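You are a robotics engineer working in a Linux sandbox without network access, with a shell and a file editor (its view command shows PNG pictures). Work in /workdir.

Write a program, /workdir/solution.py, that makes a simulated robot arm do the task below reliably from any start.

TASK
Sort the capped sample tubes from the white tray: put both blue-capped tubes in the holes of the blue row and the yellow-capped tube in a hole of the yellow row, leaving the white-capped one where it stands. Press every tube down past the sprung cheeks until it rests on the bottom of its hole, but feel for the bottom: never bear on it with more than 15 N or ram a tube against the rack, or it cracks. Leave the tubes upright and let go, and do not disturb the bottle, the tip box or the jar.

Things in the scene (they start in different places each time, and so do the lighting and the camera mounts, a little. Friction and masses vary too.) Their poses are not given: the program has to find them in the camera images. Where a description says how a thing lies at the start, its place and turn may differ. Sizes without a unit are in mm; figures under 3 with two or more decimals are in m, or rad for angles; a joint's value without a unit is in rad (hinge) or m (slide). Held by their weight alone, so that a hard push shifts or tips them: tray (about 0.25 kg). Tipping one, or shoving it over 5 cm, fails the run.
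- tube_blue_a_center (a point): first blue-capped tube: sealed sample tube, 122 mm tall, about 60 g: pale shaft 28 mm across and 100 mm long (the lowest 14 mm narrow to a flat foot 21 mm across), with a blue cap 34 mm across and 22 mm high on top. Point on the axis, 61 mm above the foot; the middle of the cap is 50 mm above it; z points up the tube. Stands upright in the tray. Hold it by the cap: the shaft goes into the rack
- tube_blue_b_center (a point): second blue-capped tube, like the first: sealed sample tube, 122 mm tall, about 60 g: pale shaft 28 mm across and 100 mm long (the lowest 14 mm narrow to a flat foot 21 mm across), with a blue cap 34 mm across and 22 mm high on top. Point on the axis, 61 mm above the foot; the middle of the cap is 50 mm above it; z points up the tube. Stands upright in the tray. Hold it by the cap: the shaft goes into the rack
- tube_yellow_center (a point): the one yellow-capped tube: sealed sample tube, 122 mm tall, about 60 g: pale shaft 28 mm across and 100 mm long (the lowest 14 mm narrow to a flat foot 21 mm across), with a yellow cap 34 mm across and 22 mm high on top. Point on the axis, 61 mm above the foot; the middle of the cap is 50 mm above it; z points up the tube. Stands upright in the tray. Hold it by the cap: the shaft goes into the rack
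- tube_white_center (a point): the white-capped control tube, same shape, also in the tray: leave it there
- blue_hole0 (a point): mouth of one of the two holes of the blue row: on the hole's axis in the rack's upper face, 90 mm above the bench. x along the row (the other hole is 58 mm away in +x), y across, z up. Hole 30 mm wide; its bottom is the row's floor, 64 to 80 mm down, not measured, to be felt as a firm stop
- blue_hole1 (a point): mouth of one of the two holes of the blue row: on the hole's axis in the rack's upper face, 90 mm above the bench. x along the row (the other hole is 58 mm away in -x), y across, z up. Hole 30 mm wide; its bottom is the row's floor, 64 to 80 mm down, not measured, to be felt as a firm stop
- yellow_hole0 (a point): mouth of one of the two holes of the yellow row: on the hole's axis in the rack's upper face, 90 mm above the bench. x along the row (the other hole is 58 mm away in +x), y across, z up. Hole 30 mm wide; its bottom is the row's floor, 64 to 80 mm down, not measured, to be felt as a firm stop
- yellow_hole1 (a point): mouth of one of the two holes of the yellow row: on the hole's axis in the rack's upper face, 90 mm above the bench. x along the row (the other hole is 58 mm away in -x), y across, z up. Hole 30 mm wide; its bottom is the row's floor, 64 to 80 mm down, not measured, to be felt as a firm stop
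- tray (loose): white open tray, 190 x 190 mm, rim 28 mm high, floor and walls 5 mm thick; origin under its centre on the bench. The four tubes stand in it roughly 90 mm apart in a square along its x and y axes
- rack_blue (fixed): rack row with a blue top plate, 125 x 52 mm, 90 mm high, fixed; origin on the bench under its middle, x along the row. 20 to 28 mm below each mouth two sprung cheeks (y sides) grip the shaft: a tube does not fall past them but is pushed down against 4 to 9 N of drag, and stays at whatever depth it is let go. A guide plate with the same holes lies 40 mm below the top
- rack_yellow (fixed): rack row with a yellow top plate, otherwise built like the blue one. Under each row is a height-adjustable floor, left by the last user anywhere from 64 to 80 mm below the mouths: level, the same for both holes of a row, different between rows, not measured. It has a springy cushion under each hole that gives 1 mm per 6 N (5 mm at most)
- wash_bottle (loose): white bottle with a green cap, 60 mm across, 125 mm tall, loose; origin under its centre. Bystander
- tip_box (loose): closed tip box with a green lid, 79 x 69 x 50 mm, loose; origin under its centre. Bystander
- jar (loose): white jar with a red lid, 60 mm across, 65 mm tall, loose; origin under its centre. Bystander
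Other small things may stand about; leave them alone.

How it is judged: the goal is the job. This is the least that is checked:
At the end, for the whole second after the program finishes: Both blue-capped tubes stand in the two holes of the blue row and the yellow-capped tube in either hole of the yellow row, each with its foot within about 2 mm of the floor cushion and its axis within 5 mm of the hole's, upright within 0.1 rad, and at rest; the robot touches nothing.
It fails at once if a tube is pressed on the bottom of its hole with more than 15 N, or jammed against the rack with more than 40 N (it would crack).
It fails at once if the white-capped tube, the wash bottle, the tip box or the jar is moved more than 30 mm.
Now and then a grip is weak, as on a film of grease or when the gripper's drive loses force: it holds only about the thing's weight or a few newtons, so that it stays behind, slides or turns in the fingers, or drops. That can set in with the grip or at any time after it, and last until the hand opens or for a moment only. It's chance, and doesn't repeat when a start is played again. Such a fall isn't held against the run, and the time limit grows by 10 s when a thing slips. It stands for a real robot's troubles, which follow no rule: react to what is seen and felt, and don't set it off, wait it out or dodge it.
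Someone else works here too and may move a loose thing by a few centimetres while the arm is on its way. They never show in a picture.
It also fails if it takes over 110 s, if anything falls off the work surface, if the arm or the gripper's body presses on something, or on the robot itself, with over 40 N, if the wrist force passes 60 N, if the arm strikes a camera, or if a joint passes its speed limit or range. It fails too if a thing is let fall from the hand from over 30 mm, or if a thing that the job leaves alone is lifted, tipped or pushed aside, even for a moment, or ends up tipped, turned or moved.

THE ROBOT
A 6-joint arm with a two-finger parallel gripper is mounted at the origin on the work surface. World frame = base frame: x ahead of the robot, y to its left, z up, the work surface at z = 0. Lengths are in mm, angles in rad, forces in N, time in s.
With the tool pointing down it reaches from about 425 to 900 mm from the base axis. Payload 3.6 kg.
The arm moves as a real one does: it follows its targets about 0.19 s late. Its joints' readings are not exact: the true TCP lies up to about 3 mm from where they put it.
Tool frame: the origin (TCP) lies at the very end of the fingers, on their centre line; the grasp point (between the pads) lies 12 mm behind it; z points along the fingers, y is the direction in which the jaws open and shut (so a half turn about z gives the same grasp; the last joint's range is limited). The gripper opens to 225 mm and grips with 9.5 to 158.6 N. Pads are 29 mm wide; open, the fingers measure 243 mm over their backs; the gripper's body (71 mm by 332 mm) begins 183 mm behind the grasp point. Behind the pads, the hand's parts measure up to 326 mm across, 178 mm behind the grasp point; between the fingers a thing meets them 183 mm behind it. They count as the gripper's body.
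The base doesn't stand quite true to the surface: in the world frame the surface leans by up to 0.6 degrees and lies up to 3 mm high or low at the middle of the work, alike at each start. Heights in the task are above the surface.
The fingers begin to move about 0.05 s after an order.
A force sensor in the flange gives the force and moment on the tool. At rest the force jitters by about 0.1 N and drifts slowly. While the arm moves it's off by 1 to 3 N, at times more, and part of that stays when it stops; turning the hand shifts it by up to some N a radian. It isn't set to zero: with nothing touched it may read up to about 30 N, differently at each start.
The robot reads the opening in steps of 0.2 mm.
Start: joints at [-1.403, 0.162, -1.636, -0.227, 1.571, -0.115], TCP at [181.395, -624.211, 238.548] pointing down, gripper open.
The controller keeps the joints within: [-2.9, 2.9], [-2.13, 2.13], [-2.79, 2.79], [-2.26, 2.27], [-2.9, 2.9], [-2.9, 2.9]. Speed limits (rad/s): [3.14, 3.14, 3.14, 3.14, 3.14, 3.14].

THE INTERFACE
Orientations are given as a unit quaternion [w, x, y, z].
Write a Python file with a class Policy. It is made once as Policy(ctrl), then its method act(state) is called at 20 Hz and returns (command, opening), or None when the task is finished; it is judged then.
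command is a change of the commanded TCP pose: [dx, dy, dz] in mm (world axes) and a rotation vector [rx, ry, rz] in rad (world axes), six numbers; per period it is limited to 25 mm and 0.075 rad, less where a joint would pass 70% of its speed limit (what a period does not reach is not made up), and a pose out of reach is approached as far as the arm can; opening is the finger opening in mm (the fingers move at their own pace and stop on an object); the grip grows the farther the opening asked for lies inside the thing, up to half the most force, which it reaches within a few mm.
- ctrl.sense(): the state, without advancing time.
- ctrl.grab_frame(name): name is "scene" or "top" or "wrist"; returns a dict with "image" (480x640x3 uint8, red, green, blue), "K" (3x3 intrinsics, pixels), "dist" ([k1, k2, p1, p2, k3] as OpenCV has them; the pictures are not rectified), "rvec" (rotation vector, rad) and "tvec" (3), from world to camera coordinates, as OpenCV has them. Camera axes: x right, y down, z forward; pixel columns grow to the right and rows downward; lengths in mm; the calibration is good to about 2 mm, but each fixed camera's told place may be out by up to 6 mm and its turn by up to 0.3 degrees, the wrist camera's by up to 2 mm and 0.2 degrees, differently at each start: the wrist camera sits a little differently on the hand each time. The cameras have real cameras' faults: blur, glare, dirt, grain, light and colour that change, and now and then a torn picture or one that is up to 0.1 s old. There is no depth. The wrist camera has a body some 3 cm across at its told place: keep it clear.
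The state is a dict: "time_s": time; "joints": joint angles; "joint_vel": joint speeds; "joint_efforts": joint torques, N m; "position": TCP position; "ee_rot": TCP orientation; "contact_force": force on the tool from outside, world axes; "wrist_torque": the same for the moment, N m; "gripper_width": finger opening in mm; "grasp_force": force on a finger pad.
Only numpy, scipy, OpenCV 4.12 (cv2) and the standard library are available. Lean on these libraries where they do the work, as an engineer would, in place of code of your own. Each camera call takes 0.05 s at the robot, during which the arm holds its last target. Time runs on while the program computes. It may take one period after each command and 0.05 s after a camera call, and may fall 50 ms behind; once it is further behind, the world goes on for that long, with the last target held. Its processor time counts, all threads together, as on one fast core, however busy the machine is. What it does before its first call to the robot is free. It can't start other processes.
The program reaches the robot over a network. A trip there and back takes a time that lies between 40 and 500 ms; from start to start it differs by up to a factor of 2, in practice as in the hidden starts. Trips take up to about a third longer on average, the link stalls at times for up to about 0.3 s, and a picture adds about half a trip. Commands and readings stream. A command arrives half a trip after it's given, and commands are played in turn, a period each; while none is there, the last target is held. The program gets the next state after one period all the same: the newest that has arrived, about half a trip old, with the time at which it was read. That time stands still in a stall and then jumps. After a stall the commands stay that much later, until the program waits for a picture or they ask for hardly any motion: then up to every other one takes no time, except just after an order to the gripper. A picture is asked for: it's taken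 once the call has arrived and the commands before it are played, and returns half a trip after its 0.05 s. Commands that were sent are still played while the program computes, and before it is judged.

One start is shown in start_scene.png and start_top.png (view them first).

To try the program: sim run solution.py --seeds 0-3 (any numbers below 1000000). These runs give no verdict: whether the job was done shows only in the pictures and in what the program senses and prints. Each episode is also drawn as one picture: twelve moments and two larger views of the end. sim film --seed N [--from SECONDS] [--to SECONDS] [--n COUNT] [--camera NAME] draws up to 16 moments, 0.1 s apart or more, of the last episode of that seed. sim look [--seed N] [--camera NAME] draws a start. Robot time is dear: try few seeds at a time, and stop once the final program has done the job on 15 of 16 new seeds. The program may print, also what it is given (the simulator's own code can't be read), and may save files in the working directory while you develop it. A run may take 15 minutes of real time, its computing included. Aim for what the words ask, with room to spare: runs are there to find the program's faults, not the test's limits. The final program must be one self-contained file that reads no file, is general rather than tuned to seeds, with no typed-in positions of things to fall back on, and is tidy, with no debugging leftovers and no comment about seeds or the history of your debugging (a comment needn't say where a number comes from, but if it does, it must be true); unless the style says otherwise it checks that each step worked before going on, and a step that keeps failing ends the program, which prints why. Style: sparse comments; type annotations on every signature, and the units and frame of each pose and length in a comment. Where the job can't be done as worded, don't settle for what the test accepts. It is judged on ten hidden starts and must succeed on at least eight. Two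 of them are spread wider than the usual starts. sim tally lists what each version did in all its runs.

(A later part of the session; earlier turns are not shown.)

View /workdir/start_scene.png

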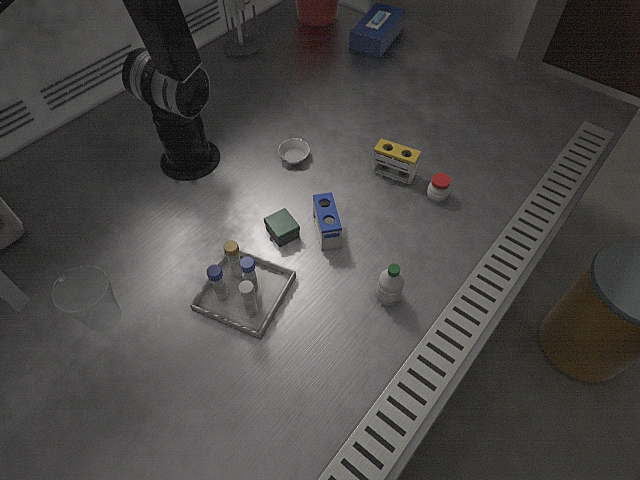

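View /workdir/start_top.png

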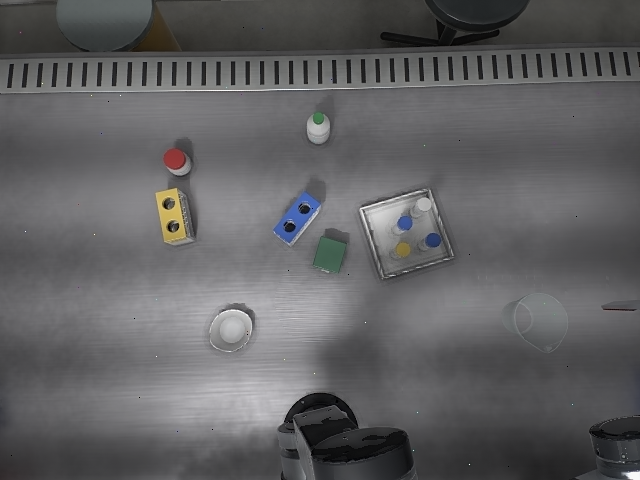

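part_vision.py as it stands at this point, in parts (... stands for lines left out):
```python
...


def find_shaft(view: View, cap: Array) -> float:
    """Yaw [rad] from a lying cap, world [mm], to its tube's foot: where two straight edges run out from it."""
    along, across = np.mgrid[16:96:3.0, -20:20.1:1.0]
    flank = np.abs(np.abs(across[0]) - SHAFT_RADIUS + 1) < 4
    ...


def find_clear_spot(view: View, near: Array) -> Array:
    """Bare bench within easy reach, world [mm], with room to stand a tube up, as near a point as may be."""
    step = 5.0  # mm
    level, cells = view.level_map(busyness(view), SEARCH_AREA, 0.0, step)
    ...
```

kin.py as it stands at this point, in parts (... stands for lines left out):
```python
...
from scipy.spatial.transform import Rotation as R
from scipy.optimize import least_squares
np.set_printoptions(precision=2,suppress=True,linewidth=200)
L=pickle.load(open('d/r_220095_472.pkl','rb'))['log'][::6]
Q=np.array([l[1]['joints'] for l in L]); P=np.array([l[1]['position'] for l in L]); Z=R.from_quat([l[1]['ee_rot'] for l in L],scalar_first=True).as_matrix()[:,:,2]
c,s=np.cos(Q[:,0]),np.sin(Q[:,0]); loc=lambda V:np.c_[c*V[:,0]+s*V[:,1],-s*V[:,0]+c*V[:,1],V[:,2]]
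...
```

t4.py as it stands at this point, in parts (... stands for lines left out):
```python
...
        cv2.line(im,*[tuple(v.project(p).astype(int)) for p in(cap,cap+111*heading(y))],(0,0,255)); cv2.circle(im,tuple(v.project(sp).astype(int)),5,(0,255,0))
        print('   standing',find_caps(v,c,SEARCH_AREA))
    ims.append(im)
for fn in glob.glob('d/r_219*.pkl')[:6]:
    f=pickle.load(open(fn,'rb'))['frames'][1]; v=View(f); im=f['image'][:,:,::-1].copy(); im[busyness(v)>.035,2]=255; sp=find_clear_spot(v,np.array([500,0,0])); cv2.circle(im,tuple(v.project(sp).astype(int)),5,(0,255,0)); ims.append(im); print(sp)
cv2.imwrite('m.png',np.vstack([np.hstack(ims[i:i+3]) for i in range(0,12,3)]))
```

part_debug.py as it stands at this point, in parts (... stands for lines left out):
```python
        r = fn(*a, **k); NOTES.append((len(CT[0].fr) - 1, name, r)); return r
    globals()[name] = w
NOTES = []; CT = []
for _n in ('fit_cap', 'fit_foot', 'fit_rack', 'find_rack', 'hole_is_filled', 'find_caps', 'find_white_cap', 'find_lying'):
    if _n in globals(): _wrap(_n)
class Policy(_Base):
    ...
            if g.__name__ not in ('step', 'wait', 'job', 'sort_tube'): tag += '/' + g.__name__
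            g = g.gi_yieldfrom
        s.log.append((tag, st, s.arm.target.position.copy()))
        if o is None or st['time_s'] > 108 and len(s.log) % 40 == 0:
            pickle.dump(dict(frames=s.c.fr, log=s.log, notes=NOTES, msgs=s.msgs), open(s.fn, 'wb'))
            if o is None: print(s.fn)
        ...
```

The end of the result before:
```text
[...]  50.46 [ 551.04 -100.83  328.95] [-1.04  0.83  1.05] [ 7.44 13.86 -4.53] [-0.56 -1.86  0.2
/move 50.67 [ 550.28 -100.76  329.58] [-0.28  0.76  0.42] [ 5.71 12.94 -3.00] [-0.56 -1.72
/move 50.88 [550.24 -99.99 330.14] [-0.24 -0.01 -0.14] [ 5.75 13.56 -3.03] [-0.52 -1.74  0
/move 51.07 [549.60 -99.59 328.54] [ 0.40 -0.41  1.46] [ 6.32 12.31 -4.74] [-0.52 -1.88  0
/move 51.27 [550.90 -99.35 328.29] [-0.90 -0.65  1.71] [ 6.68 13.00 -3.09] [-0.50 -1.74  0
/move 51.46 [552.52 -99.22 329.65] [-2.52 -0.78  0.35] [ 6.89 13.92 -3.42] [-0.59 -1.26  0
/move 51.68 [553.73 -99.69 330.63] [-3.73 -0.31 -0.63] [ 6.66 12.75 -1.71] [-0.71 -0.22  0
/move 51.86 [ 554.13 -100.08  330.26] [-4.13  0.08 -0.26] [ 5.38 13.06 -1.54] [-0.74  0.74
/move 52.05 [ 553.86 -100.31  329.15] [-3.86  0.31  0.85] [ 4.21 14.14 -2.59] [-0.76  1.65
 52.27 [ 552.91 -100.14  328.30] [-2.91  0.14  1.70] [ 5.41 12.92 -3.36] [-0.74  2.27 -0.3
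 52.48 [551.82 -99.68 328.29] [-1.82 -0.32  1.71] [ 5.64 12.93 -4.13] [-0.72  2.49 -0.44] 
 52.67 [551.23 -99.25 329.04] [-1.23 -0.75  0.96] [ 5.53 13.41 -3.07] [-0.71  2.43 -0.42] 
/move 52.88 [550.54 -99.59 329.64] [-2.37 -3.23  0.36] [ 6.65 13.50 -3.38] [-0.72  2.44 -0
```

```bash
cd /workdir; cp solution.py v1.py; cat > solution.py <<'E'
"""Sort capped sample tubes from a tray into the rack rows of their colour.

Lengths are in mm, angles in rad, forces in N and times in s. Points are in the world (base)
frame unless a comment says tool frame: origin at the fingertips, z along the fingers, y across
the jaws, the wrist camera on the +x side.
"""
from __future__ import annotations

from dataclasses import dataclass, field
from typing import Any, Callable, Generator, Optional

import cv2
import numpy as np
from scipy.ndimage import gaussian_filter1d, map_coordinates, maximum_filter
from scipy.optimize import least_squares
from scipy.signal.windows import tukey
from scipy.spatial.transform import Rotation

Array = np.ndarray
Command = tuple[Array, float]  # pose change [mm, rad; world axes] and finger opening [mm]
Steps = Generator[Command, None, Any]
Outline = Callable[[Array], tuple[Array, Array]]  # parameters -> edge points [mm], outward normals

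UP = np.array([0.0, 0.0, 1.0])
PERIOD = 0.05  # s

# Sizes of things [mm]; heights are above the bench
TUBE_LENGTH, SHAFT_RADIUS, FOOT_RADIUS, TAPER_LENGTH = 122.0, 14.0, 10.5, 14.0
CAP_RADIUS, CAP_FACE_RADIUS, CAP_HEIGHT = 17.0, 16.5, 22.0
STANDING_TOP = 5.0 + TUBE_LENGTH  # of a tube in the tray
RACK_HEIGHT, PLATE_HALF_LENGTH, PLATE_HALF_WIDTH = 90.0, 62.5, 26.0
HOLE_RADIUS, HOLE_OFFSET = 15.0, 29.0
PAD_HALF_WIDTH, FINGER_THICKNESS = 14.5, 9.0
WORK_AREA = np.array([[250.0, -600.0], [900.0, 600.0]])  # opposite corners, world xy [mm]


class Failure(Exception):
    """A step keeps failing, so the job ends."""


def heading(yaw: float | Array) -> Array:
    """Level unit vector(s) at yaw [rad] from world x."""
    return np.stack([np.cos(yaw), np.sin(yaw), np.zeros_like(yaw, float)], axis=-1)


def bearing(point: Array) -> float:
    """Yaw [rad] of a point or direction from world x."""
    return float(np.arctan2(point[1], point[0]))


def wrap(angle: float, period: float = 2 * np.pi) -> float:
    return (angle + period / 2) % period - period / 2


def unit(vectors: Array) -> Array:
    return vectors / np.linalg.norm(vectors, axis=-1, keepdims=True)


def at_height(point: Array, height: float) -> Array:
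    return np.array([point[0], point[1], height])


def apart(a: Array, b: Array) -> float:
    """Level distance [mm] between two points."""
    return float(np.linalg.norm(a[:2] - b[:2]))


def around(point: Array, reach: float) -> Array:
    """Opposite corners, world xy [mm], of the work area within reach [mm] of a point."""
    return np.clip([point[:2] - reach, point[:2] + reach], *WORK_AREA)


def circle(count: int) -> Array:
    """Level unit vectors evenly spread round a turn."""
    return heading(np.linspace(0, 2 * np.pi, count, endpoint=False))


@dataclass
class Rack:
    colour: str
    pose: Array  # world x, y [mm] and the row's yaw [rad], which points away from the base

    @property
    def yaw(self) -> float:
        return float(self.pose[2])

    def mouth(self, side: int) -> Array:
        """Mouth, world [mm], of the hole nearer the base (side -1) or farther from it (+1)."""
        return at_height(self.pose, RACK_HEIGHT) + side * HOLE_OFFSET * heading(self.yaw)

    def covers(self, points: Array, margin: float) -> Array:
        """Whether world points lie over the plate, grown by margin [mm]."""
        offsets = points - self.mouth(0)
        return ((np.abs(offsets @ heading(self.yaw)) < PLATE_HALF_LENGTH + margin)
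                & (np.abs(offsets @ heading(self.yaw + np.pi / 2)) < PLATE_HALF_WIDTH + margin))


# ---------------------------------------------------------------- seeing

OPEN_ROWS = 345  # the gripper's body hides the wrist picture below this pixel row


class View:
    """A white-balanced picture with its calibration."""

    def __init__(self, frame: dict) -> None:
        self.intrinsics = np.asarray(frame["K"], float)
        self.distortion = np.ravel(frame["dist"]).astype(float)
        self.rotation = Rotation.from_rotvec(np.ravel(frame["rvec"]))  # world to camera
        self.centre = -self.rotation.inv().apply(np.ravel(frame["tvec"]))  # world [mm]
        image = frame["image"].astype(np.float32)
        bench = np.median(image[:OPEN_ROWS:4, ::4].reshape(-1, 3), axis=0)
        self.image = image * (100.0 / np.maximum(bench, 1.0))
        red, green, blue = cv2.split(self.image)
        self.paleness = np.minimum(np.minimum(red, green), blue)
        self.chroma = {"blue": blue - (red + green) / 2, "yellow": (red + green) / 2 - blue}

    def tint(self, colour: str) -> Array:
        """How purely each pixel has the colour, whatever its brightness."""
        red, green, blue = cv2.split(cv2.GaussianBlur(self.image, (0, 0), 1.0))
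        excess = blue - np.maximum(red, green) if colour == "blue" else np.minimum(red, green) - blue
        return np.clip(excess / ((red + green + blue) / 3 + 30), 0.0, 0.25)

    def busyness(self) -> Array:
        """Relative change of colour per pixel, which is low on the bare bench."""
        logs = cv2.GaussianBlur(np.log(self.image + 15), (0, 0), 1.3)
        return np.hypot(*np.gradient(logs, axis=(0, 1))).max(2)

    def project(self, points: Array) -> Array:
        """Pixels of world points [mm]; unlike cv2.projectPoints it forms no Jacobians, so it suits whole grids."""
        local = (points - self.centre) @ self.rotation.as_matrix().T
        xy = local[..., :2] / local[..., 2:]
        r2 = np.minimum((xy**2).sum(-1, keepdims=True), 1.7)
        k1, k2, p1, p2, k3 = self.distortion
        tangential = 2 * xy * (xy @ [p2, p1])[..., None] + r2 * [p2, p1]
        distorted = xy * (1 + r2 * (k1 + r2 * (k2 + r2 * k3))) + tangential
        return distorted * np.diag(self.intrinsics)[:2] + self.intrinsics[:2, 2]

    def level_map(self, layer: Array, area: Array, height: float, step: float) -> tuple[Array, Array]:
        """A layer resampled every step [mm] on a level plane, and the world point [mm] of each cell."""
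        x, y = np.mgrid[area[0, 0]:area[1, 0] + 1:step, area[0, 1]:area[1, 1] + 1:step]
        cells = np.stack([x, y, np.full_like(x, height)], axis=-1)
        return cv2.remap(layer, self.project(cells).astype(np.float32), None, cv2.INTER_LINEAR), cells

    def image_normals(self, points: Array, normals: Array) -> tuple[Array, Array]:
        """Pixels of outline points [mm] and the outward unit directions there in the picture."""
        pixels = self.project(points)
        along = unit(self.project(points + np.cross(normals, unit(points - self.centre))) - pixels)
        across = along[:, ::-1] * [-1, 1]
        outward = ((self.project(points + normals) - pixels) * across).sum(1, keepdims=True)
        return pixels, across * np.sign(outward)


def sample(layer: Array, pixels: Array) -> Array:
    return map_coordinates(layer, [pixels[..., 1], pixels[..., 0]], order=1, mode="nearest")


def match(level: Array, template: Array) -> Array:
    """Correlation of a tint map with a template centred on each cell; the dither makes faint patterns score low."""
    template = cv2.GaussianBlur(template.astype(np.float32), (0, 0), 0.7)
    padded = np.pad(level, len(template) // 2)
    dither = 0.02 * (np.indices(padded.shape).sum(0) % 2).astype(np.float32)
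    return cv2.matchTemplate(padded + dither, template, cv2.TM_CCOEFF_NORMED)


def fit_outline(view: View, layer: Array, outline: Outline, guess: Array, spread: Array,
                reach: float) -> tuple[Array, float]:
    """Fit an outline to where the layer falls off, searching reach [px] either way.

    Returns the parameters and the share of the outline that lies on an edge.
    """
    params = guess
    for span in (reach, 2.5, 2.0):
        pixels, normals = view.image_normals(*outline(params))
        offsets = np.arange(-span - 2, span + 2.01, 0.2)
        rays = pixels[:, None] + normals[:, None] * offsets[:, None]
        side = (normals[:, ::-1] * [-1, 1])[:, None]
        profiles = sum(sample(layer, rays + k * side) for k in (-1, 0, 1))
        slopes = -gaussian_filter1d(profiles, 4, axis=1, order=1)[:, 10:-10]
        edges = pixels + normals * offsets[10:-10][slopes.argmax(1), None]
        strong = slopes.max(1) > 0.3 * np.percentile(slopes.max(1), 75)

        def misfit(p: Array) -> Array:
            return ((view.project(outline(p)[0]) - edges) * normals).sum(1)[strong]

        params = least_squares(lambda p: np.r_[misfit(p) / 0.4, (p - guess) / spread], params,
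                               loss="cauchy", x_scale=spread, ftol=1e-4).x
    return params, float((np.abs(misfit(params)) < 0.8).sum() / len(strong))


def plate_outline(pose: Array) -> tuple[Array, Array]:
    """Edges, world [mm], of a rack's top plate at pose = world x, y [mm], yaw [rad]."""
    along, across = np.linspace(-56, 56, 24), np.linspace(-20, 20, 10)
    ring = np.exp(1j * np.linspace(0, 2 * np.pi, 20, endpoint=False))
    points = np.r_[along + 1j * PLATE_HALF_WIDTH, PLATE_HALF_LENGTH + 1j * across, HOLE_OFFSET + HOLE_RADIUS * ring]
    normals = np.r_[np.full(24, 1j), np.ones(10), -ring]
    points, normals = (np.r_[z, -z] * np.exp(1j * pose[2]) for z in (points, normals))
    return (np.c_[points.real + pose[0], points.imag + pose[1], np.full(len(points), RACK_HEIGHT)],
            heading(np.angle(normals)))


def find_rack(view: View, colour: str) -> tuple[Rack, float]:
    """The best match for a rack's plate in the work area, and its score."""
    step = 4.0  # mm
    level, cells = view.level_map(view.tint(colour), WORK_AREA, RACK_HEIGHT, step)
    x, y = np.mgrid[-20:21, -20:21] * step
    found = []
    for yaw in np.linspace(0, np.pi, 24, endpoint=False):
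        local = (x + 1j * y) * np.exp(-1j * yaw)
        u, v = np.abs(local.real), np.abs(local.imag)
        plate = (u < PLATE_HALF_LENGTH) & (v < PLATE_HALF_WIDTH) & (np.hypot(u - HOLE_OFFSET, v) > HOLE_RADIUS)
        _, score, _, (col, row) = cv2.minMaxLoc(match(level, plate))
        outward = bearing(cells[row, col])
        found.append((Rack(colour, np.r_[cells[row, col, :2], outward + wrap(yaw - outward, np.pi)]), score))
    return max(found, key=lambda candidate: candidate[1])


def fit_rack(view: View, rack: Rack, last_row: float) -> tuple[Array, float]:
    """Refined pose of a rack from the part of its plate above a pixel row, below which the hand hides it."""
    seen = view.project(plate_outline(rack.pose)[0])[:, 1] < last_row
    if seen.sum() < 30:
        return rack.pose, 0.0
    return fit_outline(view, view.chroma[rack.colour], lambda p: tuple(a[seen] for a in plate_outline(p)),
                       rack.pose, np.array([20.0, 20.0, 0.2]), 9.0)


def hole_is_filled(view: View, rack: Rack, side: int) -> bool:
    """Whether a cap hides a hole's mouth from above."""
    tint = view.tint(rack.colour)
    across = (HOLE_RADIUS + PLATE_HALF_WIDTH) / 2 * heading(rack.yaw + np.pi / 2)
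    left, hole, right = (np.median(sample(tint, view.project(rack.mouth(side) + k * across + 3 * circle(8))))
                         for k in (1, 0, -1))
    return bool(hole > 0.5 * max(left, right))


def find_caps(view: View, rack: Rack, area: Array) -> list[Array]:
    """Rough tops, world [mm], of the standing tubes that belong in a rack but are not in it, clearest first."""
    step, below_top = 3.0, 4.0  # mm
    tint = view.tint(rack.colour)
    level, cells = view.level_map(tint, area, STANDING_TOP - below_top, step)
    score = match(level, np.hypot(*np.mgrid[-11:12, -11:12] * step) < CAP_RADIUS + 1)
    found = (score == maximum_filter(score, 9)) & (score > 0.75) & ~rack.covers(cells, 12)

    def full_size(middle: Array) -> bool:
        core, rim = (sample(tint, view.project(middle + radius * circle(16))) for radius in (4, CAP_RADIUS - 3))
        return np.mean(rim > 0.55 * np.median(core)) > 0.7

    return [cell + below_top * UP for cell in cells[found][np.argsort(-score[found])] if full_size(cell)]


def find_white_cap(view: View, area: Array) -> Array:
    """Top, world [mm], of the plain pale disc that stands out best at the height of the caps."""
    step = 1.5  # mm
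    level, cells = view.level_map(cv2.GaussianBlur(view.paleness, (0, 0), 0.8), area, STANDING_TOP, step)

    def ring(radius: float) -> Array:
        return np.array([np.roll(level, shift, axis=(0, 1))
                         for shift in np.rint(radius / step * circle(24)[:, :2]).astype(int)])

    inside = ring(CAP_RADIUS - 3)
    contrast = np.tanh((inside - ring(CAP_RADIUS + 2.5)) / 8)
    blotchy = np.tanh(np.abs(inside - (level + ring(7)) / 2) / 12)
    return cells.reshape(-1, 3)[np.argmax((contrast + 0.5 * np.abs(contrast) - blotchy).mean(0))]


def fit_cap(view: View, colour: str, top: Array, axes: Array, reach: float = 5.0) -> tuple[Array, float]:
    """Refine a cap's top, world [mm], along two axes, from the far rim, where the top face is the silhouette."""
    normals = heading(bearing(top - view.centre) + np.linspace(-1.9, 1.9, 30))
    rim = top + CAP_FACE_RADIUS * normals
    moved, share = fit_outline(view, view.chroma[colour], lambda p: (rim + p @ axes, normals),
                               np.zeros(2), np.full(2, 20.0), reach)
    return top + moved @ axes, share


def fit_foot(view: View, colour: str, top: Array, expected: Array) -> tuple[Array, float]:
    """Foot, world [mm], of a held tube, whose pale shaft is seen against the rack."""
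    shaft = np.maximum(view.paleness - 0.7 * np.maximum(view.chroma[colour], 0), 10)
    facing = bearing(view.centre - top)
    axes = heading(facing + np.array([0, np.pi / 2]))
    normals = heading(facing + np.r_[np.linspace(-1.4, 1.4, 17), np.tile([-1.5, 1.5], 4)])
    rise = np.r_[np.zeros(17), np.repeat([8, 16, 24, 32], 2)]  # above the taper [mm]

    def foot_at(offset: Array) -> Array:
        return top + TUBE_LENGTH * unit(expected + offset @ axes - top)

    def outline(offset: Array) -> tuple[Array, Array]:
        foot = foot_at(offset)
        axis = unit(top - foot)
        shoulder = foot + np.outer(TAPER_LENGTH + rise, axis) + SHAFT_RADIUS * normals
        sole = foot + FOOT_RADIUS * normals
        taper_normals = normals * TAPER_LENGTH - axis * (SHAFT_RADIUS - FOOT_RADIUS)
        taper_seen = (((view.centre - sole) * taper_normals).sum(1) > 0) & (rise == 0)
        return np.where(taper_seen[:, None], sole, shoulder), normals

    def merit(offset: Array) -> float:
        pixels, outward = view.image_normals(*outline(offset))
        inside, outside = (sample(shaft, pixels + k * outward) for k in (-1.2, 1.2))
        return float(np.tanh((inside - outside) / 25).mean() - 0.008 * np.linalg.norm(offset))

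    trials = [np.array([x, y]) for x in np.arange(-15, 24, 1.5) for y in np.arange(-4.5, 5, 1.5)]
    offset, share = fit_outline(view, shaft, outline, max(trials, key=merit), np.full(2, 10.0), 2.5)
    return foot_at(offset), share


def find_lying_cap(view: View, rack: Rack, area: Array, standing: list[Array]) -> Optional[Array]:
    """Middle, world [mm], of a cap on its side: a patch of colour that is not the rack or a standing tube."""
    tint = view.tint(rack.colour)
    ring, plate = (CAP_RADIUS + 4) * circle(12), plate_outline(rack.pose)[0]
    columns = [(rack.mouth(side) + 60 * UP, 60) for side in (-1, 1)] + [(top, CAP_HEIGHT) for top in standing]
    solids = [np.r_[top + ring, top + ring - height * UP] for top, height in columns]
    solids.append(np.vstack([plate + 6 * edge for edge in (*circle(8), -UP)]))
    for solid in solids:
        cv2.fillConvexPoly(tint, cv2.convexHull(view.project(solid).astype(np.int32)), 0)
    step, above_axis = 2.0, 3.0  # mm
    level, cells = view.level_map(tint, area, CAP_RADIUS + above_axis, step)
    _, labels, stats, _ = cv2.connectedComponentsWithStats((level > max(0.5 * level.max(), 0.06)).astype(np.uint8))
    sizes = stats[1:, cv2.CC_STAT_AREA] * step**2 / (2 * CAP_RADIUS * CAP_HEIGHT)
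    misfit = np.r_[np.inf, np.abs(np.log(sizes / 1.2))]
    return cells[labels == misfit.argmin()].mean(0) - above_axis * UP if misfit.min() < 1.1 else None


def find_shaft(view: View, cap: Array) -> float:
    """Yaw [rad] from a lying cap, world [mm], to its tube's foot: where two straight edges run out from it."""
    along, across = np.mgrid[16:96:3.0, -20:20.1:1.0]
    flanks = [np.abs(side * across[0] - SHAFT_RADIUS + 1) < 4 for side in (-1, 1)]

    def edges(yaw: float) -> float:
        strip = cap + along[..., None] * heading(yaw) + across[..., None] * heading(yaw + np.pi / 2)
        slope = gaussian_filter1d(sample(view.paleness, view.project(strip)), 1.2, axis=1, order=1)
        inward = -np.sign(across[0]) * np.tanh(slope / 4).mean(0)
        return sum(np.maximum(inward, -0.6 * inward)[flank].max() for flank in flanks)

    yaws = np.linspace(-np.pi, np.pi, 180, endpoint=False)
    return float(yaws[gaussian_filter1d([edges(yaw) for yaw in yaws], 1.0, mode="wrap").argmax()])


def find_finger_room(view: View, cap: Array, yaw: float, racks: list[Rack]) -> tuple[float, bool]:
    """How far from its cap [mm] a lying tube has most room for the fingers, and whether that room looks bare."""
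    busy = view.busyness()

    def clutter(distance: float) -> float:
        radius = CAP_RADIUS if distance == 0 else SHAFT_RADIUS
        along, across = np.mgrid[-18:19:3.0, radius + 7:radius + 22:2.0]
        sites = np.array([at_height(cap, 10) + (distance + along[..., None]) * heading(yaw)
                          + side * across[..., None] * heading(yaw + np.pi / 2) for side in (-1, 1)])
        return np.mean(sample(busy, view.project(sites)) > 0.035) + 5 * sum(r.covers(sites, 0).mean() for r in racks)

    best = min([0.0, *np.arange(30.0, 85.0, 5.0)], key=lambda d: clutter(d) + 0.0005 * abs(d - 45))
    return best, clutter(best) < 0.03


def find_clear_spot(view: View, near: Array) -> Array:
    """Bare bench within easy reach, world [mm], with room to stand a tube up, as near a point as may be."""
    step = 5.0  # mm
    bare = (view.busyness() < 0.035).astype(np.uint8)
    bare[OPEN_ROWS:] = 0
    level, cells = view.level_map(bare, WORK_AREA, 0.0, step)
    room = cv2.distanceTransform(level, cv2.DIST_L2, 5) * step
    reach = np.hypot(cells[..., 0], cells[..., 1])
    usable = (reach > 470) & (reach < 720) & (cells[..., 0] > 420) & (np.abs(cells[..., 1]) < 500)
    merit = np.minimum(room, 120) - 0.04 * np.linalg.norm(cells - near, axis=-1)
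    return cells[usable][merit[usable].argmax()]


# ---------------------------------------------------------------- moving

MAX_SPEED, MAX_TURN_SPEED, MAX_TILT_SPEED = 460.0, 1.4, 0.9  # mm/s, rad/s, rad/s
RAMP_TIME = 0.6  # s to full speed
VIEW_WIDTH, OPEN_WIDTH, GRIP_WIDTH = 190.0, 50.0, 18.0  # finger openings asked for [mm]
HELD_WIDTHS = (25.0, 36.0)  # openings read with a tube between the pads [mm]
FIRM_GRIP = 60.0  # N on a pad


def pointing_down(yaw: float) -> Rotation:
    """Tool orientation with the fingers down and tool x at yaw [rad] from world x."""
    return Rotation.from_euler("xz", [np.pi, yaw])


@dataclass
class Pose:
    position: Array  # TCP, world [mm]
    rotation: Rotation  # tool to world

    def to_world(self, point: Array) -> Array:
        return self.position + self.rotation.apply(point)

    def to_tool(self, point: Array) -> Array:
        return self.rotation.inv().apply(point - self.position)

    def twist(self) -> float:
        """The hand's yaw [rad] from straight out of the base, which the last joint's range limits."""
        return wrap(bearing(self.rotation.apply([0, 1, 0])) + np.pi / 2 - bearing(self.position))


class Arm:
    """Motion and sensing; each generator yields one command a period."""

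    def __init__(self, ctrl: Any) -> None:
        self.ctrl = ctrl
        self.state = ctrl.sense()
        self.target = self.measured()
        self.opening = float(self.state["gripper_width"])  # mm
        view = View(ctrl.grab_frame("wrist"))
        self.camera_centre = self.target.to_tool(view.centre)  # tool frame [mm]
        self.camera_turn = view.rotation * self.target.rotation  # tool to camera

    def measured(self) -> Pose:
        return Pose(np.array(self.state["position"], float),
                    Rotation.from_quat(self.state["ee_rot"], scalar_first=True))

    def pose_in(self, view: View) -> Pose:
        """Where the tool was when a wrist picture was taken."""
        rotation = view.rotation.inv() * self.camera_turn
        return Pose(view.centre - rotation.apply(self.camera_centre), rotation)

    def holds(self) -> bool:
        return HELD_WIDTHS[0] < self.state["gripper_width"] < HELD_WIDTHS[1]

    def holds_firmly(self) -> bool:
        return self.holds() and self.state["grasp_force"] > FIRM_GRIP

    def step(self, shift: Array, turn: Array = np.zeros(3)) -> Steps:
        """Shift [mm] and turn [rad] the target, world axes."""
        self.target = Pose(self.target.position + shift, Rotation.from_rotvec(turn) * self.target.rotation)
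        yield np.r_[shift, turn], self.opening

    def wait(self, periods: int) -> Steps:
        for _ in range(periods):
            yield from self.step(np.zeros(3))

    def move(self, position: Array, rotation: Optional[Rotation] = None, pace: float = 1.0,
             go_on: Callable[[], bool] = lambda: True) -> Steps:
        """Move the TCP straight to a world position [mm]; returns False if go_on cut the move short."""
        goal = Pose(position, self.target.rotation if rotation is None else rotation)
        shift = position - self.target.position
        turn = (goal.rotation * self.target.rotation.inv()).as_rotvec()
        twist = goal.twist() - self.target.twist()
        if abs(twist + bearing(position) - bearing(self.target.position) - turn[2]) > np.pi:
            turn -= 2 * np.pi * unit(turn)
        brisk = max(np.linalg.norm(shift) / MAX_SPEED, max(np.linalg.norm(turn), abs(twist)) / MAX_TURN_SPEED,
                    np.linalg.norm(turn[:2]) / MAX_TILT_SPEED) / pace  # s it would take at full speed
        duration = brisk + RAMP_TIME if brisk > RAMP_TIME else 2 * np.sqrt(brisk * RAMP_TIME)
        speeds = tukey(int(duration / PERIOD) + 3, 2 * RAMP_TIME / max(duration, 2 * RAMP_TIME))[1:-1]
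        for part in speeds / speeds.sum():
            if not go_on():
                return False
            yield from self.step(part * shift, part * turn)
        return True

    def move_to_height(self, height: float, pace: float = 1.0, go_on: Callable[[], bool] = lambda: True) -> Steps:
        return (yield from self.move(at_height(self.target.position, height), None, pace, go_on))

    def look(self, camera: str = "wrist", settle: int = 8) -> Steps:
        """Let the arm come to rest for some periods and return a View."""
        yield from self.wait(settle)
        view = View(self.ctrl.grab_frame(camera))
        self.state = self.ctrl.sense()
        return view

    def grip(self) -> Steps:
        """Close the fingers; returns a View of what they hold."""
        yield from self.wait(5)
        self.opening = GRIP_WIDTH
        return (yield from self.look(settle=9))

    def release(self) -> Steps:
        self.opening = OPEN_WIDTH
        for _ in range(60):
            yield from self.wait(1)
            if self.state["gripper_width"] > HELD_WIDTHS[1] + 2:
                return
        raise Failure("the gripper does not open")

    def come_to_rest(self) -> Steps:
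        """Wait for the arm to reach its target; returns the force reading there, world axes [N]."""
        readings = []
        for _ in range(30):
            yield from self.wait(1)
            if np.linalg.norm(self.state["position"] - self.target.position) < 1.8:
                readings.append(self.state["contact_force"])
            if len(readings) == 5:
                return np.mean(readings, axis=0)
        self.target = self.measured()
        return np.array(self.state["contact_force"])

    def feel_down(self, height: float, lead: float) -> Steps:
        """Lower the TCP to a world height [mm], at most lead [mm] ahead of the readings; True if it touches."""
        zero = yield from self.come_to_rest()
        push = 0.0
        for _ in range(int(12 / PERIOD)):
            level = self.state["position"][2]
            push = 0.35 * push + 0.65 * (self.state["contact_force"][2] - zero[2])
            if push > 3.0:
                yield from self.step((level - self.target.position[2]) * UP)
                return True
            if self.target.position[2] < height + 0.2:
                break
            yield from self.step(-np.clip(0.5 * (self.target.position[2] - max(height, level - lead)), 0, 0.6) * UP)
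        return False


# ---------------------------------------------------------------- pressing a tube home

# Depths of the foot below the mouth [mm]
RIM_ZONE = 3.5  # either side of the mouth, where the foot could meet the plate
CHEEK_DEPTH = 31.0  # where the shaft starts to part the cheeks
FREE_DEPTH = 59.5  # safely above the highest floor
# How far the command may run ahead of the last reading [mm], which bounds the force however late the link is
FREE_LEAD, RIM_LEAD, FEEL_LEAD = 9.0, 2.4, 2.1
CREEP, FEEL_STRIDE, FREE_STRIDE = 0.015, 0.2, 1.1  # mm a period
CUSHION_STIFFNESS = 6.0  # N/mm
FIRM_STOP, STOP_ABOVE_DRAG = 9.2, 4.5  # N; the bottom must exceed both the most drag and the drag felt
RIM_FORCE, JAM_FORCE = 5.0, 20.0  # N
LOWEST_FINGERTIPS = RACK_HEIGHT + 7.0  # world z [mm]


@dataclass
class Press:
    """One tube's way down its hole."""

    arm: Arm
    mouth_level: float  # world z [mm] of the TCP with the foot level with the mouth
    zero: Array  # force reading without contact, world axes [N]
    past_cheeks: bool = False
    drag: float = 0.0  # N
    trace: list[tuple[float, float]] = field(default_factory=list)  # TCP z [mm], upward force [N]

    def depth(self, height: float) -> float:
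        """Depth of the foot [mm] with the TCP at a world height [mm]."""
        return self.mouth_level - height

    def note(self, height: float, force: Array) -> None:
        """Follow the drag, and correct the depth if the cheeks come early because the tube has slid down."""
        if not self.trace or height < self.trace[-1][0] - 0.2:
            self.trace.append((height, force[2]))
        behind = [f for z, f in self.trace if 1.5 < z - height < 6.0]
        if len(behind) >= 3:
            self.drag = float(np.median(behind))
        if not self.past_cheeks and self.drag > 2.0 and force[2] - 0.3 * np.hypot(*force[:2]) > 1.5:
            onset = next((z for z, f in self.trace if z - height < 8.0 and f > 2.0), height)
            self.mouth_level = max(self.mouth_level, onset + CHEEK_DEPTH)
            self.past_cheeks = True

    def goal(self, depth: float, push: float) -> float:
        """Deepest command [mm] that is safe after feeling push [N] at depth [mm]."""
        if depth < RIM_ZONE:
            return min(depth + FREE_LEAD, max(depth, -RIM_ZONE) + RIM_LEAD)
        cushion_top = depth - max(push - self.drag, 0.0) / CUSHION_STIFFNESS
        return min(depth + FREE_LEAD, max(cushion_top, FREE_DEPTH) + FEEL_LEAD)

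    def outcome(self, height: float, force: Array) -> Optional[str]:
        depth, push = self.depth(height), force[2]
        if not self.arm.holds():
            return "lost"
        if not self.arm.holds_firmly() and depth > CHEEK_DEPTH:
            return "weak"
        if depth > FREE_DEPTH and push > max(FIRM_STOP, self.drag + STOP_ABOVE_DRAG):
            return "bottom"
        if np.linalg.norm(force) > JAM_FORCE or (depth < RIM_ZONE + 2 and push > RIM_FORCE):
            return "blocked"
        return "too low" if height < LOWEST_FINGERTIPS else None

    def run(self) -> Steps:
        """Push, giving way to side forces, until there is an outcome, and return it."""
        arm = self.arm
        self.trace.clear()
        force, stride = np.zeros(3), 0.0
        for _ in range(int(30 / PERIOD)):
            height = arm.state["position"][2]
            force = 0.35 * force + 0.65 * (arm.state["contact_force"] - self.zero)
            if arm.holds_firmly():
                self.note(height, force)
            outcome = self.outcome(height, force)
            if outcome is not None:
                return outcome
            depth, commanded = self.depth(height), self.depth(arm.target.position[2])
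            most = FEEL_STRIDE if commanded > FREE_DEPTH + FEEL_LEAD else min(stride + 0.2, FREE_STRIDE)
            stride = float(np.clip(0.5 * (self.goal(depth, force[2]) - commanded), CREEP, most))
            side = np.hypot(*force[:2])
            give = np.clip(0.015 * (side - 1.0), 0.0, 0.08) if depth > 0 else 0.0  # mm
            yield from arm.step(np.r_[give * force[:2] / max(side, 1.0), -stride])
        return "blocked"


# ---------------------------------------------------------------- the job

# World heights of the TCP [mm]
VIEW_HEIGHT, TRAVEL_HEIGHT, CLEAR_HEIGHT, HOVER_HEIGHT = 300.0, 272.0, 180.0, 146.0
LYING_GRIP_HEIGHT, LEANING_GRIP_HEIGHT = 8.0, 11.5
GRIP_DEPTH = 26.0  # fingertips below the cap's top [mm]
APPROACH_GAP = 15.0  # foot above the mouth while it is lined up [mm]
LEAN = 0.61  # rad; the hand leans so far to grip a lying tube, and the rest of a right angle to stand it up
LYING_PITCH = 0.035  # rad by which a lying tube dips towards its foot
TRIES = 5


@dataclass
class Held:
    """A tube in the hand, tool frame [mm]."""

    top: Array
    foot: Array


def clear_yaw(cap: Array, others: list[Array]) -> float:
    """Hand yaw [rad] that keeps the open fingers clear of the other caps, world [mm], with little twist."""
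    def merit(twist: float) -> float:
        axes = heading(bearing(cap) + twist + np.array([0, np.pi / 2]))
        fingers = np.array([PAD_HALF_WIDTH, OPEN_WIDTH / 2 + FINGER_THICKNESS])
        gaps = [np.linalg.norm(np.maximum(np.abs(axes @ (other - cap)) - fingers, 0)) - CAP_RADIUS for other in others]
        return min(gaps + [16.0]) - 2 * abs(twist)

    return bearing(cap) + max(np.linspace(-np.pi / 2, np.pi / 2, 25), key=merit)


def across_lying(point: Array, yaw: float, lean: float = 0.0) -> Rotation:
    """Jaws across a tube that lies at a world point [mm] with its foot at yaw [rad], fingers leaning to the foot."""
    upright = pointing_down(bearing(point) + wrap(yaw - bearing(point), np.pi))
    return Rotation.from_rotvec(lean * heading(yaw - np.pi / 2)) * upright


class Policy:
    def __init__(self, ctrl: Any) -> None:
        self.arm = Arm(ctrl)
        self.racks: dict[str, Rack] = {}
        self.tray = np.zeros(3)  # middle of the tubes, world [mm]
        self.jaw_centre = 0.0  # tool y [mm] at which the wrist camera sees a gripped cap
        self.steps = self.job()

    def act(self, state: dict) -> Optional[Command]:
        self.arm.state = state
        try:
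            return next(self.steps, None)
        except Failure as failure:
            self.report(f"stopped: {failure}")
            return None

    def report(self, text: str) -> None:
        print(f"{self.arm.state['time_s']:5.1f} s  {text}")

    def job(self) -> Steps:
        yield from self.survey()
        # The hole nearer the base comes first, so that its tube does not hide the other from the wrist camera.
        for colour, side in (("blue", -1), ("blue", 1), ("yellow", -1)):
            yield from self.sort_tube(self.racks[colour], side)
        self.report("all three tubes are seated")

    def survey(self) -> Steps:
        """Find the racks and the tray roughly with the fixed cameras."""
        scores = {"blue": 0.0, "yellow": 0.0}
        caps: list[Array] = []
        for camera in ("top", "scene") * 2:
            view = yield from self.arm.look(camera, settle=0)
            for colour in scores:
                rack, score = find_rack(view, colour)
                if score > scores[colour]:
                    self.racks[colour], scores[colour] = rack, score
            found = [cap for rack in self.racks.values() for cap in find_caps(view, rack, WORK_AREA)]
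            groups = [[other for other in found if apart(cap, other) < 170] for cap in found]
            caps = max([caps, *groups], key=len)
            if min(scores.values()) > 0.78 and len(caps) >= 3:
                break
        if min(scores.values()) < 0.5 or not caps:
            raise Failure("the racks and tubes cannot be found in the pictures")
        self.tray = np.mean(caps, axis=0)

    def sort_tube(self, rack: Rack, side: int) -> Steps:
        arm = self.arm
        lost_at = None  # world [mm]
        for _ in range(TRIES):
            cap = yield from self.find_tube(rack, lost_at)
            held = None if cap is None else (yield from self.grip_cap(rack, cap))
            seated = held is not None and (yield from self.insert(rack, side, held))
            lost_at = arm.measured().position
            if held is not None and not seated:
                self.report(f"the {rack.colour} tube slipped out of the hand")
                seated = apart(lost_at, rack.mouth(side)) < 60 and (yield from self.press_dropped(rack, side))
            yield from arm.release()
            yield from arm.move_to_height(TRAVEL_HEIGHT)
            if seated:
                self.report(f"{rack.colour} tube seated")
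                return
        raise Failure(f"a {rack.colour} tube could not be put in its hole")

    # ------------------------------------------------------------ picking

    def find_tube(self, rack: Rack, lost_at: Optional[Array]) -> Steps:
        """Hover over a standing tube, standing a fallen one up first; returns its top, world [mm], or None."""
        arm = self.arm
        sweep = [560 * heading(yaw) for yaw in (0.0, 0.6, -0.6)]
        for place in ([] if lost_at is None else [lost_at]) + [self.tray] + sweep:
            arm.opening = VIEW_WIDTH
            yaw = bearing(place)
            yield from arm.move(at_height(place - 30 * heading(yaw), VIEW_HEIGHT), pointing_down(yaw))
            view = yield from arm.look(settle=6)
            area = around(place, 200 if place is self.tray else 300)
            caps = find_caps(view, rack, area)
            lying = find_lying_cap(view, rack, area, caps) if place is lost_at or not caps else None
            if lying is not None:
                return (yield from self.stand_up(rack, lying, find_clear_spot(view, lying)))
            caps = [cap for cap in caps if apart(cap, place) < 170]
            if caps:
                cap = min(caps, key=lambda c: apart(c, rack.mouth(0)))
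                others = [c for r in self.racks.values() for c in find_caps(view, r, area)]
                others = [c for c in others + [find_white_cap(view, around(cap, 110))] if apart(c, cap) > 25]
                arm.opening = OPEN_WIDTH
                yield from arm.move(at_height(cap, HOVER_HEIGHT), pointing_down(clear_yaw(cap, others)))
                return cap if apart(cap, self.tray) < 160 else at_height(cap, TUBE_LENGTH)
        raise Failure(f"no {rack.colour} tube is to be seen")

    def grip_cap(self, rack: Rack, cap: Array) -> Steps:
        """Close in on a cap's top, world [mm], from just above it; returns the tube as Held, or None."""
        arm, level_axes = self.arm, np.eye(3)[:2]
        for _ in range(TRIES):
            view = yield from arm.look()
            near = [c for c in find_caps(view, rack, around(cap, 50)) if apart(c, cap) < 15]
            if not near:
                self.report(f"the {rack.colour} tube is no longer where it was")
                return None
            cap, _ = fit_cap(view, rack.colour, at_height(near[0], cap[2]), level_axes)
            above = at_height(cap - arm.target.rotation.apply([0, self.jaw_centre, 0]), HOVER_HEIGHT)
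            yield from arm.move(above)
            yield from arm.move_to_height(cap[2] - GRIP_DEPTH, pace=0.5)
            view = yield from arm.grip()
            pose = arm.pose_in(view)
            top, share = fit_cap(view, rack.colour, at_height(pose.position, cap[2]), level_axes)
            top = pose.to_tool(top if share > 0.5 else cap)
            if arm.holds_firmly() and abs(top[0]) < 7:
                self.jaw_centre = top[1]
                return Held(top, top + [0, 0, TUBE_LENGTH])
            self.report(f"poor grip ({arm.state['grasp_force']:.0f} N), gripping again")
            yield from arm.release()
            yield from arm.move(above, pace=0.5)
        raise Failure(f"the {rack.colour} cap cannot be gripped firmly")

    # ------------------------------------------------------------ inserting

    def insert(self, rack: Rack, side: int, held: Held) -> Steps:
        """Carry the tube to its hole and press it home; returns False if it is lost on the way."""
        arm = self.arm
        for _ in range(3):
            if not (yield from self.line_up(rack, side, held)):
                return False
            zero = yield from arm.come_to_rest()
            level = arm.target.position[2] - (arm.target.to_world(held.foot)[2] - RACK_HEIGHT)
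            outcome = yield from self.press_home(Press(arm, level, zero))
            if outcome != "blocked":
                return outcome == "bottom"
            self.report("the tube is blocked, lining it up again")
            yield from arm.move_to_height(level + APPROACH_GAP, pace=0.08)
        raise Failure(f"the {rack.colour} tube will not go down its hole")

    def line_up(self, rack: Rack, side: int, held: Held) -> Steps:
        """Bring the tube upright just above its hole, by sight; returns False if it is lost."""
        arm = self.arm
        # A little short of the hole, the cap is seen against the bench and not against the plate of its own colour.
        short = at_height(rack.mouth(side) - 15 * heading(rack.yaw), TRAVEL_HEIGHT)
        if not ((yield from arm.move_to_height(TRAVEL_HEIGHT, go_on=arm.holds))
                and (yield from arm.move(short, pointing_down(rack.yaw), go_on=arm.holds))):
            return False
        view = yield from arm.look(settle=9)
        if not arm.holds():
            return False
        self.measure_slide(view, rack, held)
        self.measure_rack(view, rack, side, held)
        for attempt in range(TRIES):
            yield from self.hold_above(rack, side, held)
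            view = yield from arm.look()
            if not arm.holds():
                return False
            pose = arm.pose_in(view)
            self.measure_rack(view, rack, side, held)
            foot, share = fit_foot(view, rack.colour, pose.to_world(held.top), pose.to_world(held.foot))
            if share > 0.45:
                held.foot = pose.to_tool(foot)
            if (share > 0.45 or attempt > 0) and apart(pose.to_world(held.foot), rack.mouth(side)) < 4.0:
                yield from self.hold_above(rack, side, held)
                return True
        raise Failure(f"the {rack.colour} tube cannot be lined up with its hole")

    def measure_slide(self, view: View, rack: Rack, held: Held) -> None:
        pose = self.arm.pose_in(view)
        top, share = fit_cap(view, rack.colour, pose.to_world(held.top), pose.rotation.apply(np.eye(3)[1:]), 9.0)
        slide = pose.to_tool(top)[2] - held.top[2]  # towards the fingertips [mm]
        if share > 0.4 and slide > 3.0:
            self.report(f"the tube has slid {slide:.0f} mm in the fingers")
            held.top, held.foot = held.top + [0, 0, slide], held.foot + [0, 0, slide]

    def measure_rack(self, view: View, rack: Rack, side: int, held: Held) -> None:
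        """Refine the pose of a rack while it is still empty."""
        if side < 0:
            tip = self.arm.pose_in(view).to_world(held.foot + [SHAFT_RADIUS, 0, 0])
            pose, share = fit_rack(view, rack, view.project(tip)[1] - 3)
            if share > 0.55:
                rack.pose = pose

    def hold_above(self, rack: Rack, side: int, held: Held) -> Steps:
        down = pointing_down(rack.yaw)
        rotation = Rotation.align_vectors([UP], [down.apply(unit(held.top - held.foot))])[0] * down
        yield from self.arm.move(rack.mouth(side) + APPROACH_GAP * UP - rotation.apply(held.foot), rotation, pace=0.7)

    def press_home(self, press: Press) -> Steps:
        """Press to the bottom, gripping afresh if the cap slides; returns "bottom", "blocked" or "lost"."""
        arm = self.arm
        for _ in range(TRIES):
            outcome = yield from press.run()
            felt = arm.state["position"][2]
            if outcome == "bottom":
                self.report(f"bottom felt {press.depth(felt):.1f} mm down, after {press.drag:.1f} N of drag")
            if outcome in ("bottom", "blocked", "lost"):
                yield from arm.step((felt - arm.target.position[2]) * UP)
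                return outcome
            self.report("the cap slides in the fingers, gripping again")
            yield from arm.release()
            if outcome == "too low":
                yield from arm.move_to_height(felt + 14, pace=0.3)
            yield from arm.grip()
        raise Failure("the cap keeps sliding in the fingers")

    def press_dropped(self, rack: Rack, side: int) -> Steps:
        """Press home a tube that has dropped into its hole; returns False if there is none."""
        arm = self.arm
        yield from arm.release()
        yield from arm.move_to_height(TRAVEL_HEIGHT)
        yield from arm.move(at_height(rack.mouth(side), TRAVEL_HEIGHT), pointing_down(rack.yaw))
        if not hole_is_filled((yield from arm.look()), rack, side):
            return False
        deepest = CHEEK_DEPTH + 19  # how far a fall may drive it into the cheeks [mm]
        height = RACK_HEIGHT - deepest + TUBE_LENGTH - 0.6 * GRIP_DEPTH  # world z [mm]
        jaws = arm.target.rotation.apply([0, self.jaw_centre, 0])
        yield from arm.move(at_height(rack.mouth(side) - jaws, height), pace=0.4)
        zero = yield from arm.come_to_rest()
        yield from arm.grip()
        outcome = yield from self.press_home(Press(arm, height + deepest, zero, past_cheeks=True))
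        if outcome == "blocked":
            raise Failure(f"the dropped {rack.colour} tube will not go down its hole")
        return outcome == "bottom"

    # ------------------------------------------------------------ standing a fallen tube up

    def stand_up(self, rack: Rack, cap: Array, spot: Array) -> Steps:
        """Stand the tube with its cap at a world point [mm] on a clear spot; returns its top, or None."""
        arm = self.arm
        self.report(f"standing up a fallen {rack.colour} tube")
        yaw = yield from self.lay_at(rack, cap, spot)
        if yaw is None:
            return None
        cap = at_height(spot - 45 * heading(yaw), CAP_RADIUS)
        yield from arm.move_to_height(50, pace=0.5)
        yield from arm.move(at_height(cap, 70), across_lying(spot, yaw, LEAN))
        cap = find_lying_cap((yield from arm.look()), rack, around(cap, 50), [])
        if cap is None:
            return None
        yield from arm.move(at_height(cap + 6 * heading(yaw), 50))
        if not (yield from self.grip_lying(LEANING_GRIP_HEIGHT, bare=True)):
            return None
        axis = np.cos(LYING_PITCH) * heading(yaw) - np.sin(LYING_PITCH) * UP
        foot = arm.target.to_tool(cap + (TUBE_LENGTH - CAP_HEIGHT / 2) * axis)
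        rotation = Rotation.align_vectors([-UP], [axis])[0] * arm.target.rotation
        standing = spot - rotation.apply(foot)
        if not ((yield from arm.move_to_height(70, go_on=arm.holds))
                and (yield from arm.move(standing + 30 * UP, rotation, go_on=arm.holds))):
            return None
        yield from arm.move(standing + 8 * UP, pace=0.4)
        yield from arm.feel_down(standing[2] - 8, lead=2.4)
        yield from arm.wait(3)
        yield from arm.release()
        yield from arm.move_to_height(HOVER_HEIGHT + 15, pace=0.4)
        yield from arm.move(at_height(spot, HOVER_HEIGHT), across_lying(spot, yaw))
        return at_height(spot, TUBE_LENGTH)

    def lay_at(self, rack: Rack, cap: Array, spot: Array) -> Steps:
        """Move a lying tube to a spot, world [mm], where the hand can lean; returns its yaw [rad], or None."""
        arm = self.arm
        if not 330 < np.hypot(*cap[:2]) < 870:
            raise Failure(f"the fallen {rack.colour} tube is out of reach")
        yield from arm.move(at_height(cap, CLEAR_HEIGHT), pointing_down(bearing(cap)))
        for _ in range(TRIES):
            view = yield from arm.look(settle=6)
            last, cap = cap, find_lying_cap(view, rack, around(cap, 70), find_caps(view, rack, around(cap, 110)))
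            if cap is None:
                return None
            if apart(cap, last) < 6:
                break
        yaw = find_shaft(view, cap)
        distance, bare = find_finger_room(view, cap, yaw, list(self.racks.values()))
        point = cap + distance * heading(yaw)
        arm.opening = OPEN_WIDTH - (4 if distance == 0 else 8)
        yield from arm.move(at_height(point, CLEAR_HEIGHT - 20), across_lying(point, yaw), pace=0.7)
        if not (yield from self.grip_lying(LYING_GRIP_HEIGHT, bare)):
            return None
        # Lying square to the line from the base, the tube can be gripped and stood up without folding the arm.
        twist = arm.target.twist()
        turn = bearing(spot) + np.copysign(np.pi / 2 - 0.05, twist) - bearing(point) - twist
        yaw += turn
        over = at_height(spot + (distance - 45) * heading(yaw), CLEAR_HEIGHT)
        if not ((yield from arm.move_to_height(CLEAR_HEIGHT, go_on=arm.holds))
                and (yield from arm.move(over, Rotation.from_rotvec(turn * UP) * arm.target.rotation, go_on=arm.holds))):
            return None
        yield from arm.move_to_height(LYING_GRIP_HEIGHT + 5, pace=0.6)
        yield from arm.wait(5)
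        yield from arm.release()
        return yaw

    def grip_lying(self, height: float, bare: bool) -> Steps:
        """Lower the fingers round a lying tube to a world height [mm] and grip it; returns whether that worked."""
        arm = self.arm
        yield from arm.move_to_height(height + 6 if bare else 34, pace=0.5)
        yield from arm.feel_down(height, lead=3.5)
        opening = arm.opening
        for _ in range(3):
            yield from arm.grip()
            if arm.holds_firmly() or not arm.holds():
                break
            yield from arm.release()
            arm.opening = opening
        return arm.holds_firmly()
E
cat > build.sh <<'E'
cat solution.py part_debug.py > dev.py; cat dev.py part_drop.py > drop.py; python3 -c "import dev, drop"
E
sed -i "s/'find_lying')/'find_lying_cap','find_shaft','find_finger_room','find_clear_spot')/; s/'resting'/'come_to_rest'/g" part_debug.py an.py peak.py
sed -i 's/len(s.log) % 40 == 0/len(s.log) % 40 == 0 or np.linalg.norm(st["contact_force"] - s.log[0][1]["contact_force"]) > 32/' part_debug.py
cat > part_drop.py <<'E'

# Test rig: opens the fingers once, at a random moment of a carry, to stand in for a drop.
_P2=Policy
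class Policy(_P2):
    def __init__(s,ctrl):
        super().__init__(ctrl); s.rng=np.random.default_rng(int(abs(s.arm.state['contact_force'][1])*1000)); s.which=s.rng.integers(3); s.when=s.rng.uniform(*WINDOW); s.n=-1; s.k=None; s.done=False
    def insert(s,*a):
        s.n+=1
        if s.n==s.which: s.k=0
        return (yield from super().insert(*a))
    def act(s,st):
        o=super().act(st)
        if o is not None and s.k is not None:
            s.k+=1
            if 0<=s.k-int(s.when*20)<5:
                if not s.done: print('TEST DROP tube',s.which,'at',st['time_s'],s.arm.target.position); s.done=True
                o=(o[0],40.)
        return o
WINDOW=(1.0,3.0)
E
sh build.sh; cat > t5.py <<'E'
from solution import *
import pickle,glob
np.set_printoptions(precision=1,suppress=True,linewidth=200)
fr=pickle.load(open('d/r_220095_472.pkl','rb'))['frames']
racks={c:find_rack(View(fr[1]),c)[0] for c in('blue','yellow')}
for i in(1,2,3,6,11,16,17,18,19):
    v=View(fr[i])
    for c,r in racks.items():
        st=find_caps(v,r,WORK_AREA); ly=find_lying_cap(v,r,WORK_AREA,st); print(i,c,st,ly,None if ly is None else (find_shaft(v,ly),find_finger_room(v,ly,find_shaft(v,ly),list(racks.values())),find_clear_spot(v,ly)))
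for fn in glob.glob('d/r_219*.pkl'):
    D=pickle.load(open(fn,'rb')); fr=D['frames']; racks={c:find_rack(View(fr[1]),c)[0] for c in('blue','yellow')}
    idx=sorted({i for i,n,r in D['notes'] if n=='find_caps'})
    print(fn,[[len(find_caps(View(fr[i]),r,WORK_AREA)) for r in racks.values()] for i in idx])
E
python3 t5.py
```

```text
1 blue [array([ 562., -225.,  127.]), array([ 643., -243.,  127.])] None None
1 yellow [array([ 664., -168.,  127.])] None None
2 blue [array([ 646., -246.,  127.]), array([ 565., -228.,  127.])] [603.6 354.9  17. ] (-2.5830872929516078, (0.0, np.False_), array([ 585., -415.,    0.]))
2 yellow [array([ 667., -174.,  127.])] [517.9  38.3  17. ] (-1.0471975511965979, (np.float64(75.0), np.False_), array([ 585., -415.,    0.]))
3 blue [array([ 646., -246.,  127.]), array([ 565., -228.,  127.])] None None
3 yellow [array([ 667., -174.,  127.])] None None
6 blue [array([ 646., -246.,  127.])] [564.5 189.   17. ] (-1.6057029118347832, (np.float64(45.0), np.True_), array([505., 495.,   0.]))
6 yellow [array([ 664., -171.,  127.])] None None
11 blue [array([ 646., -243.,  127.])] [564.  188.7  17. ] (-1.6057029118347832, (np.float64(50.0), np.True_), array([505., 490.,   0.]))
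11 yellow [] [340.3 115.2  17. ] (-0.9773843811168246, (np.float64(70.0), np.False_), array([430., 465.,   0.]))
16 blue [] [612.8  77.6  17. ] (-1.4660765716752366, (np.float64(80.0), np.False_), array([445., 495.,   0.]))
16 yellow [] [356.1 113.9  17. ] (-1.1519173063162573, (np.float64(65.0), np.False_), array([445., 495.,   0.]))
17 blue [] [612.1  75.1  17. ] (-1.4660765716752366, (0.0, np.True_), array([ 460., -395.,    0.]))
17 yellow [] [353.8 110.9  17. ] (-1.082104136236484, (np.float64(65.0), np.False_), array([ 455., -395.,    0.]))
18 blue [] [610.8  73.2  17. ] (-1.4660765716752366, (np.float64(80.0), np.True_), array([525., 485.,   0.]))
18 yellow [] [335.1 113.5  17. ] (-0.9773843811168246, (np.float64(35.0), np.False_), array([480., 480.,   0.]))
19 blue [] [561.6 191.   17. ] (-1.6755160819145563, (0.0, np.False_), array([ 535., -395.,    0.]))
19 yellow [array([334., 108., 127.])] None None
d/r_219831_314.pkl [[2, 1], [2, 1], [2, 1], [1, 1], [1, 1], [0, 1], [0, 1], [0, 1]]
d/r_219668_250.pkl [[2, 1], [2, 1], [2, 0], [1, 1], [1, 1], [0, 1], [0, 1]]
d/r_219903_877.pkl [[1, 0], [2, 1], [2, 0], [1, 1], [1, 1], [0, 1], [0, 1]]
d/r_219831_581.pkl [[2, 1], [2, 1], [1, 1], [1, 1], [1, 1], [0, 1], [0, 2]]
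d/r_219830_578.pkl [[2, 1], [2, 1], [2, 1], [1, 1], [1, 1], [0, 1], [0, 1]]
d/r_219831_26.pkl [[2, 1], [2, 1], [2, 1], [1, 1], [1, 0], [1, 0], [0, 1], [0, 2]]
d/r_219668_1330.pkl [[2, 1], [2, 1], [1, 0], [1, 1], [1, 1], [0, 1], [0, 1]]
```

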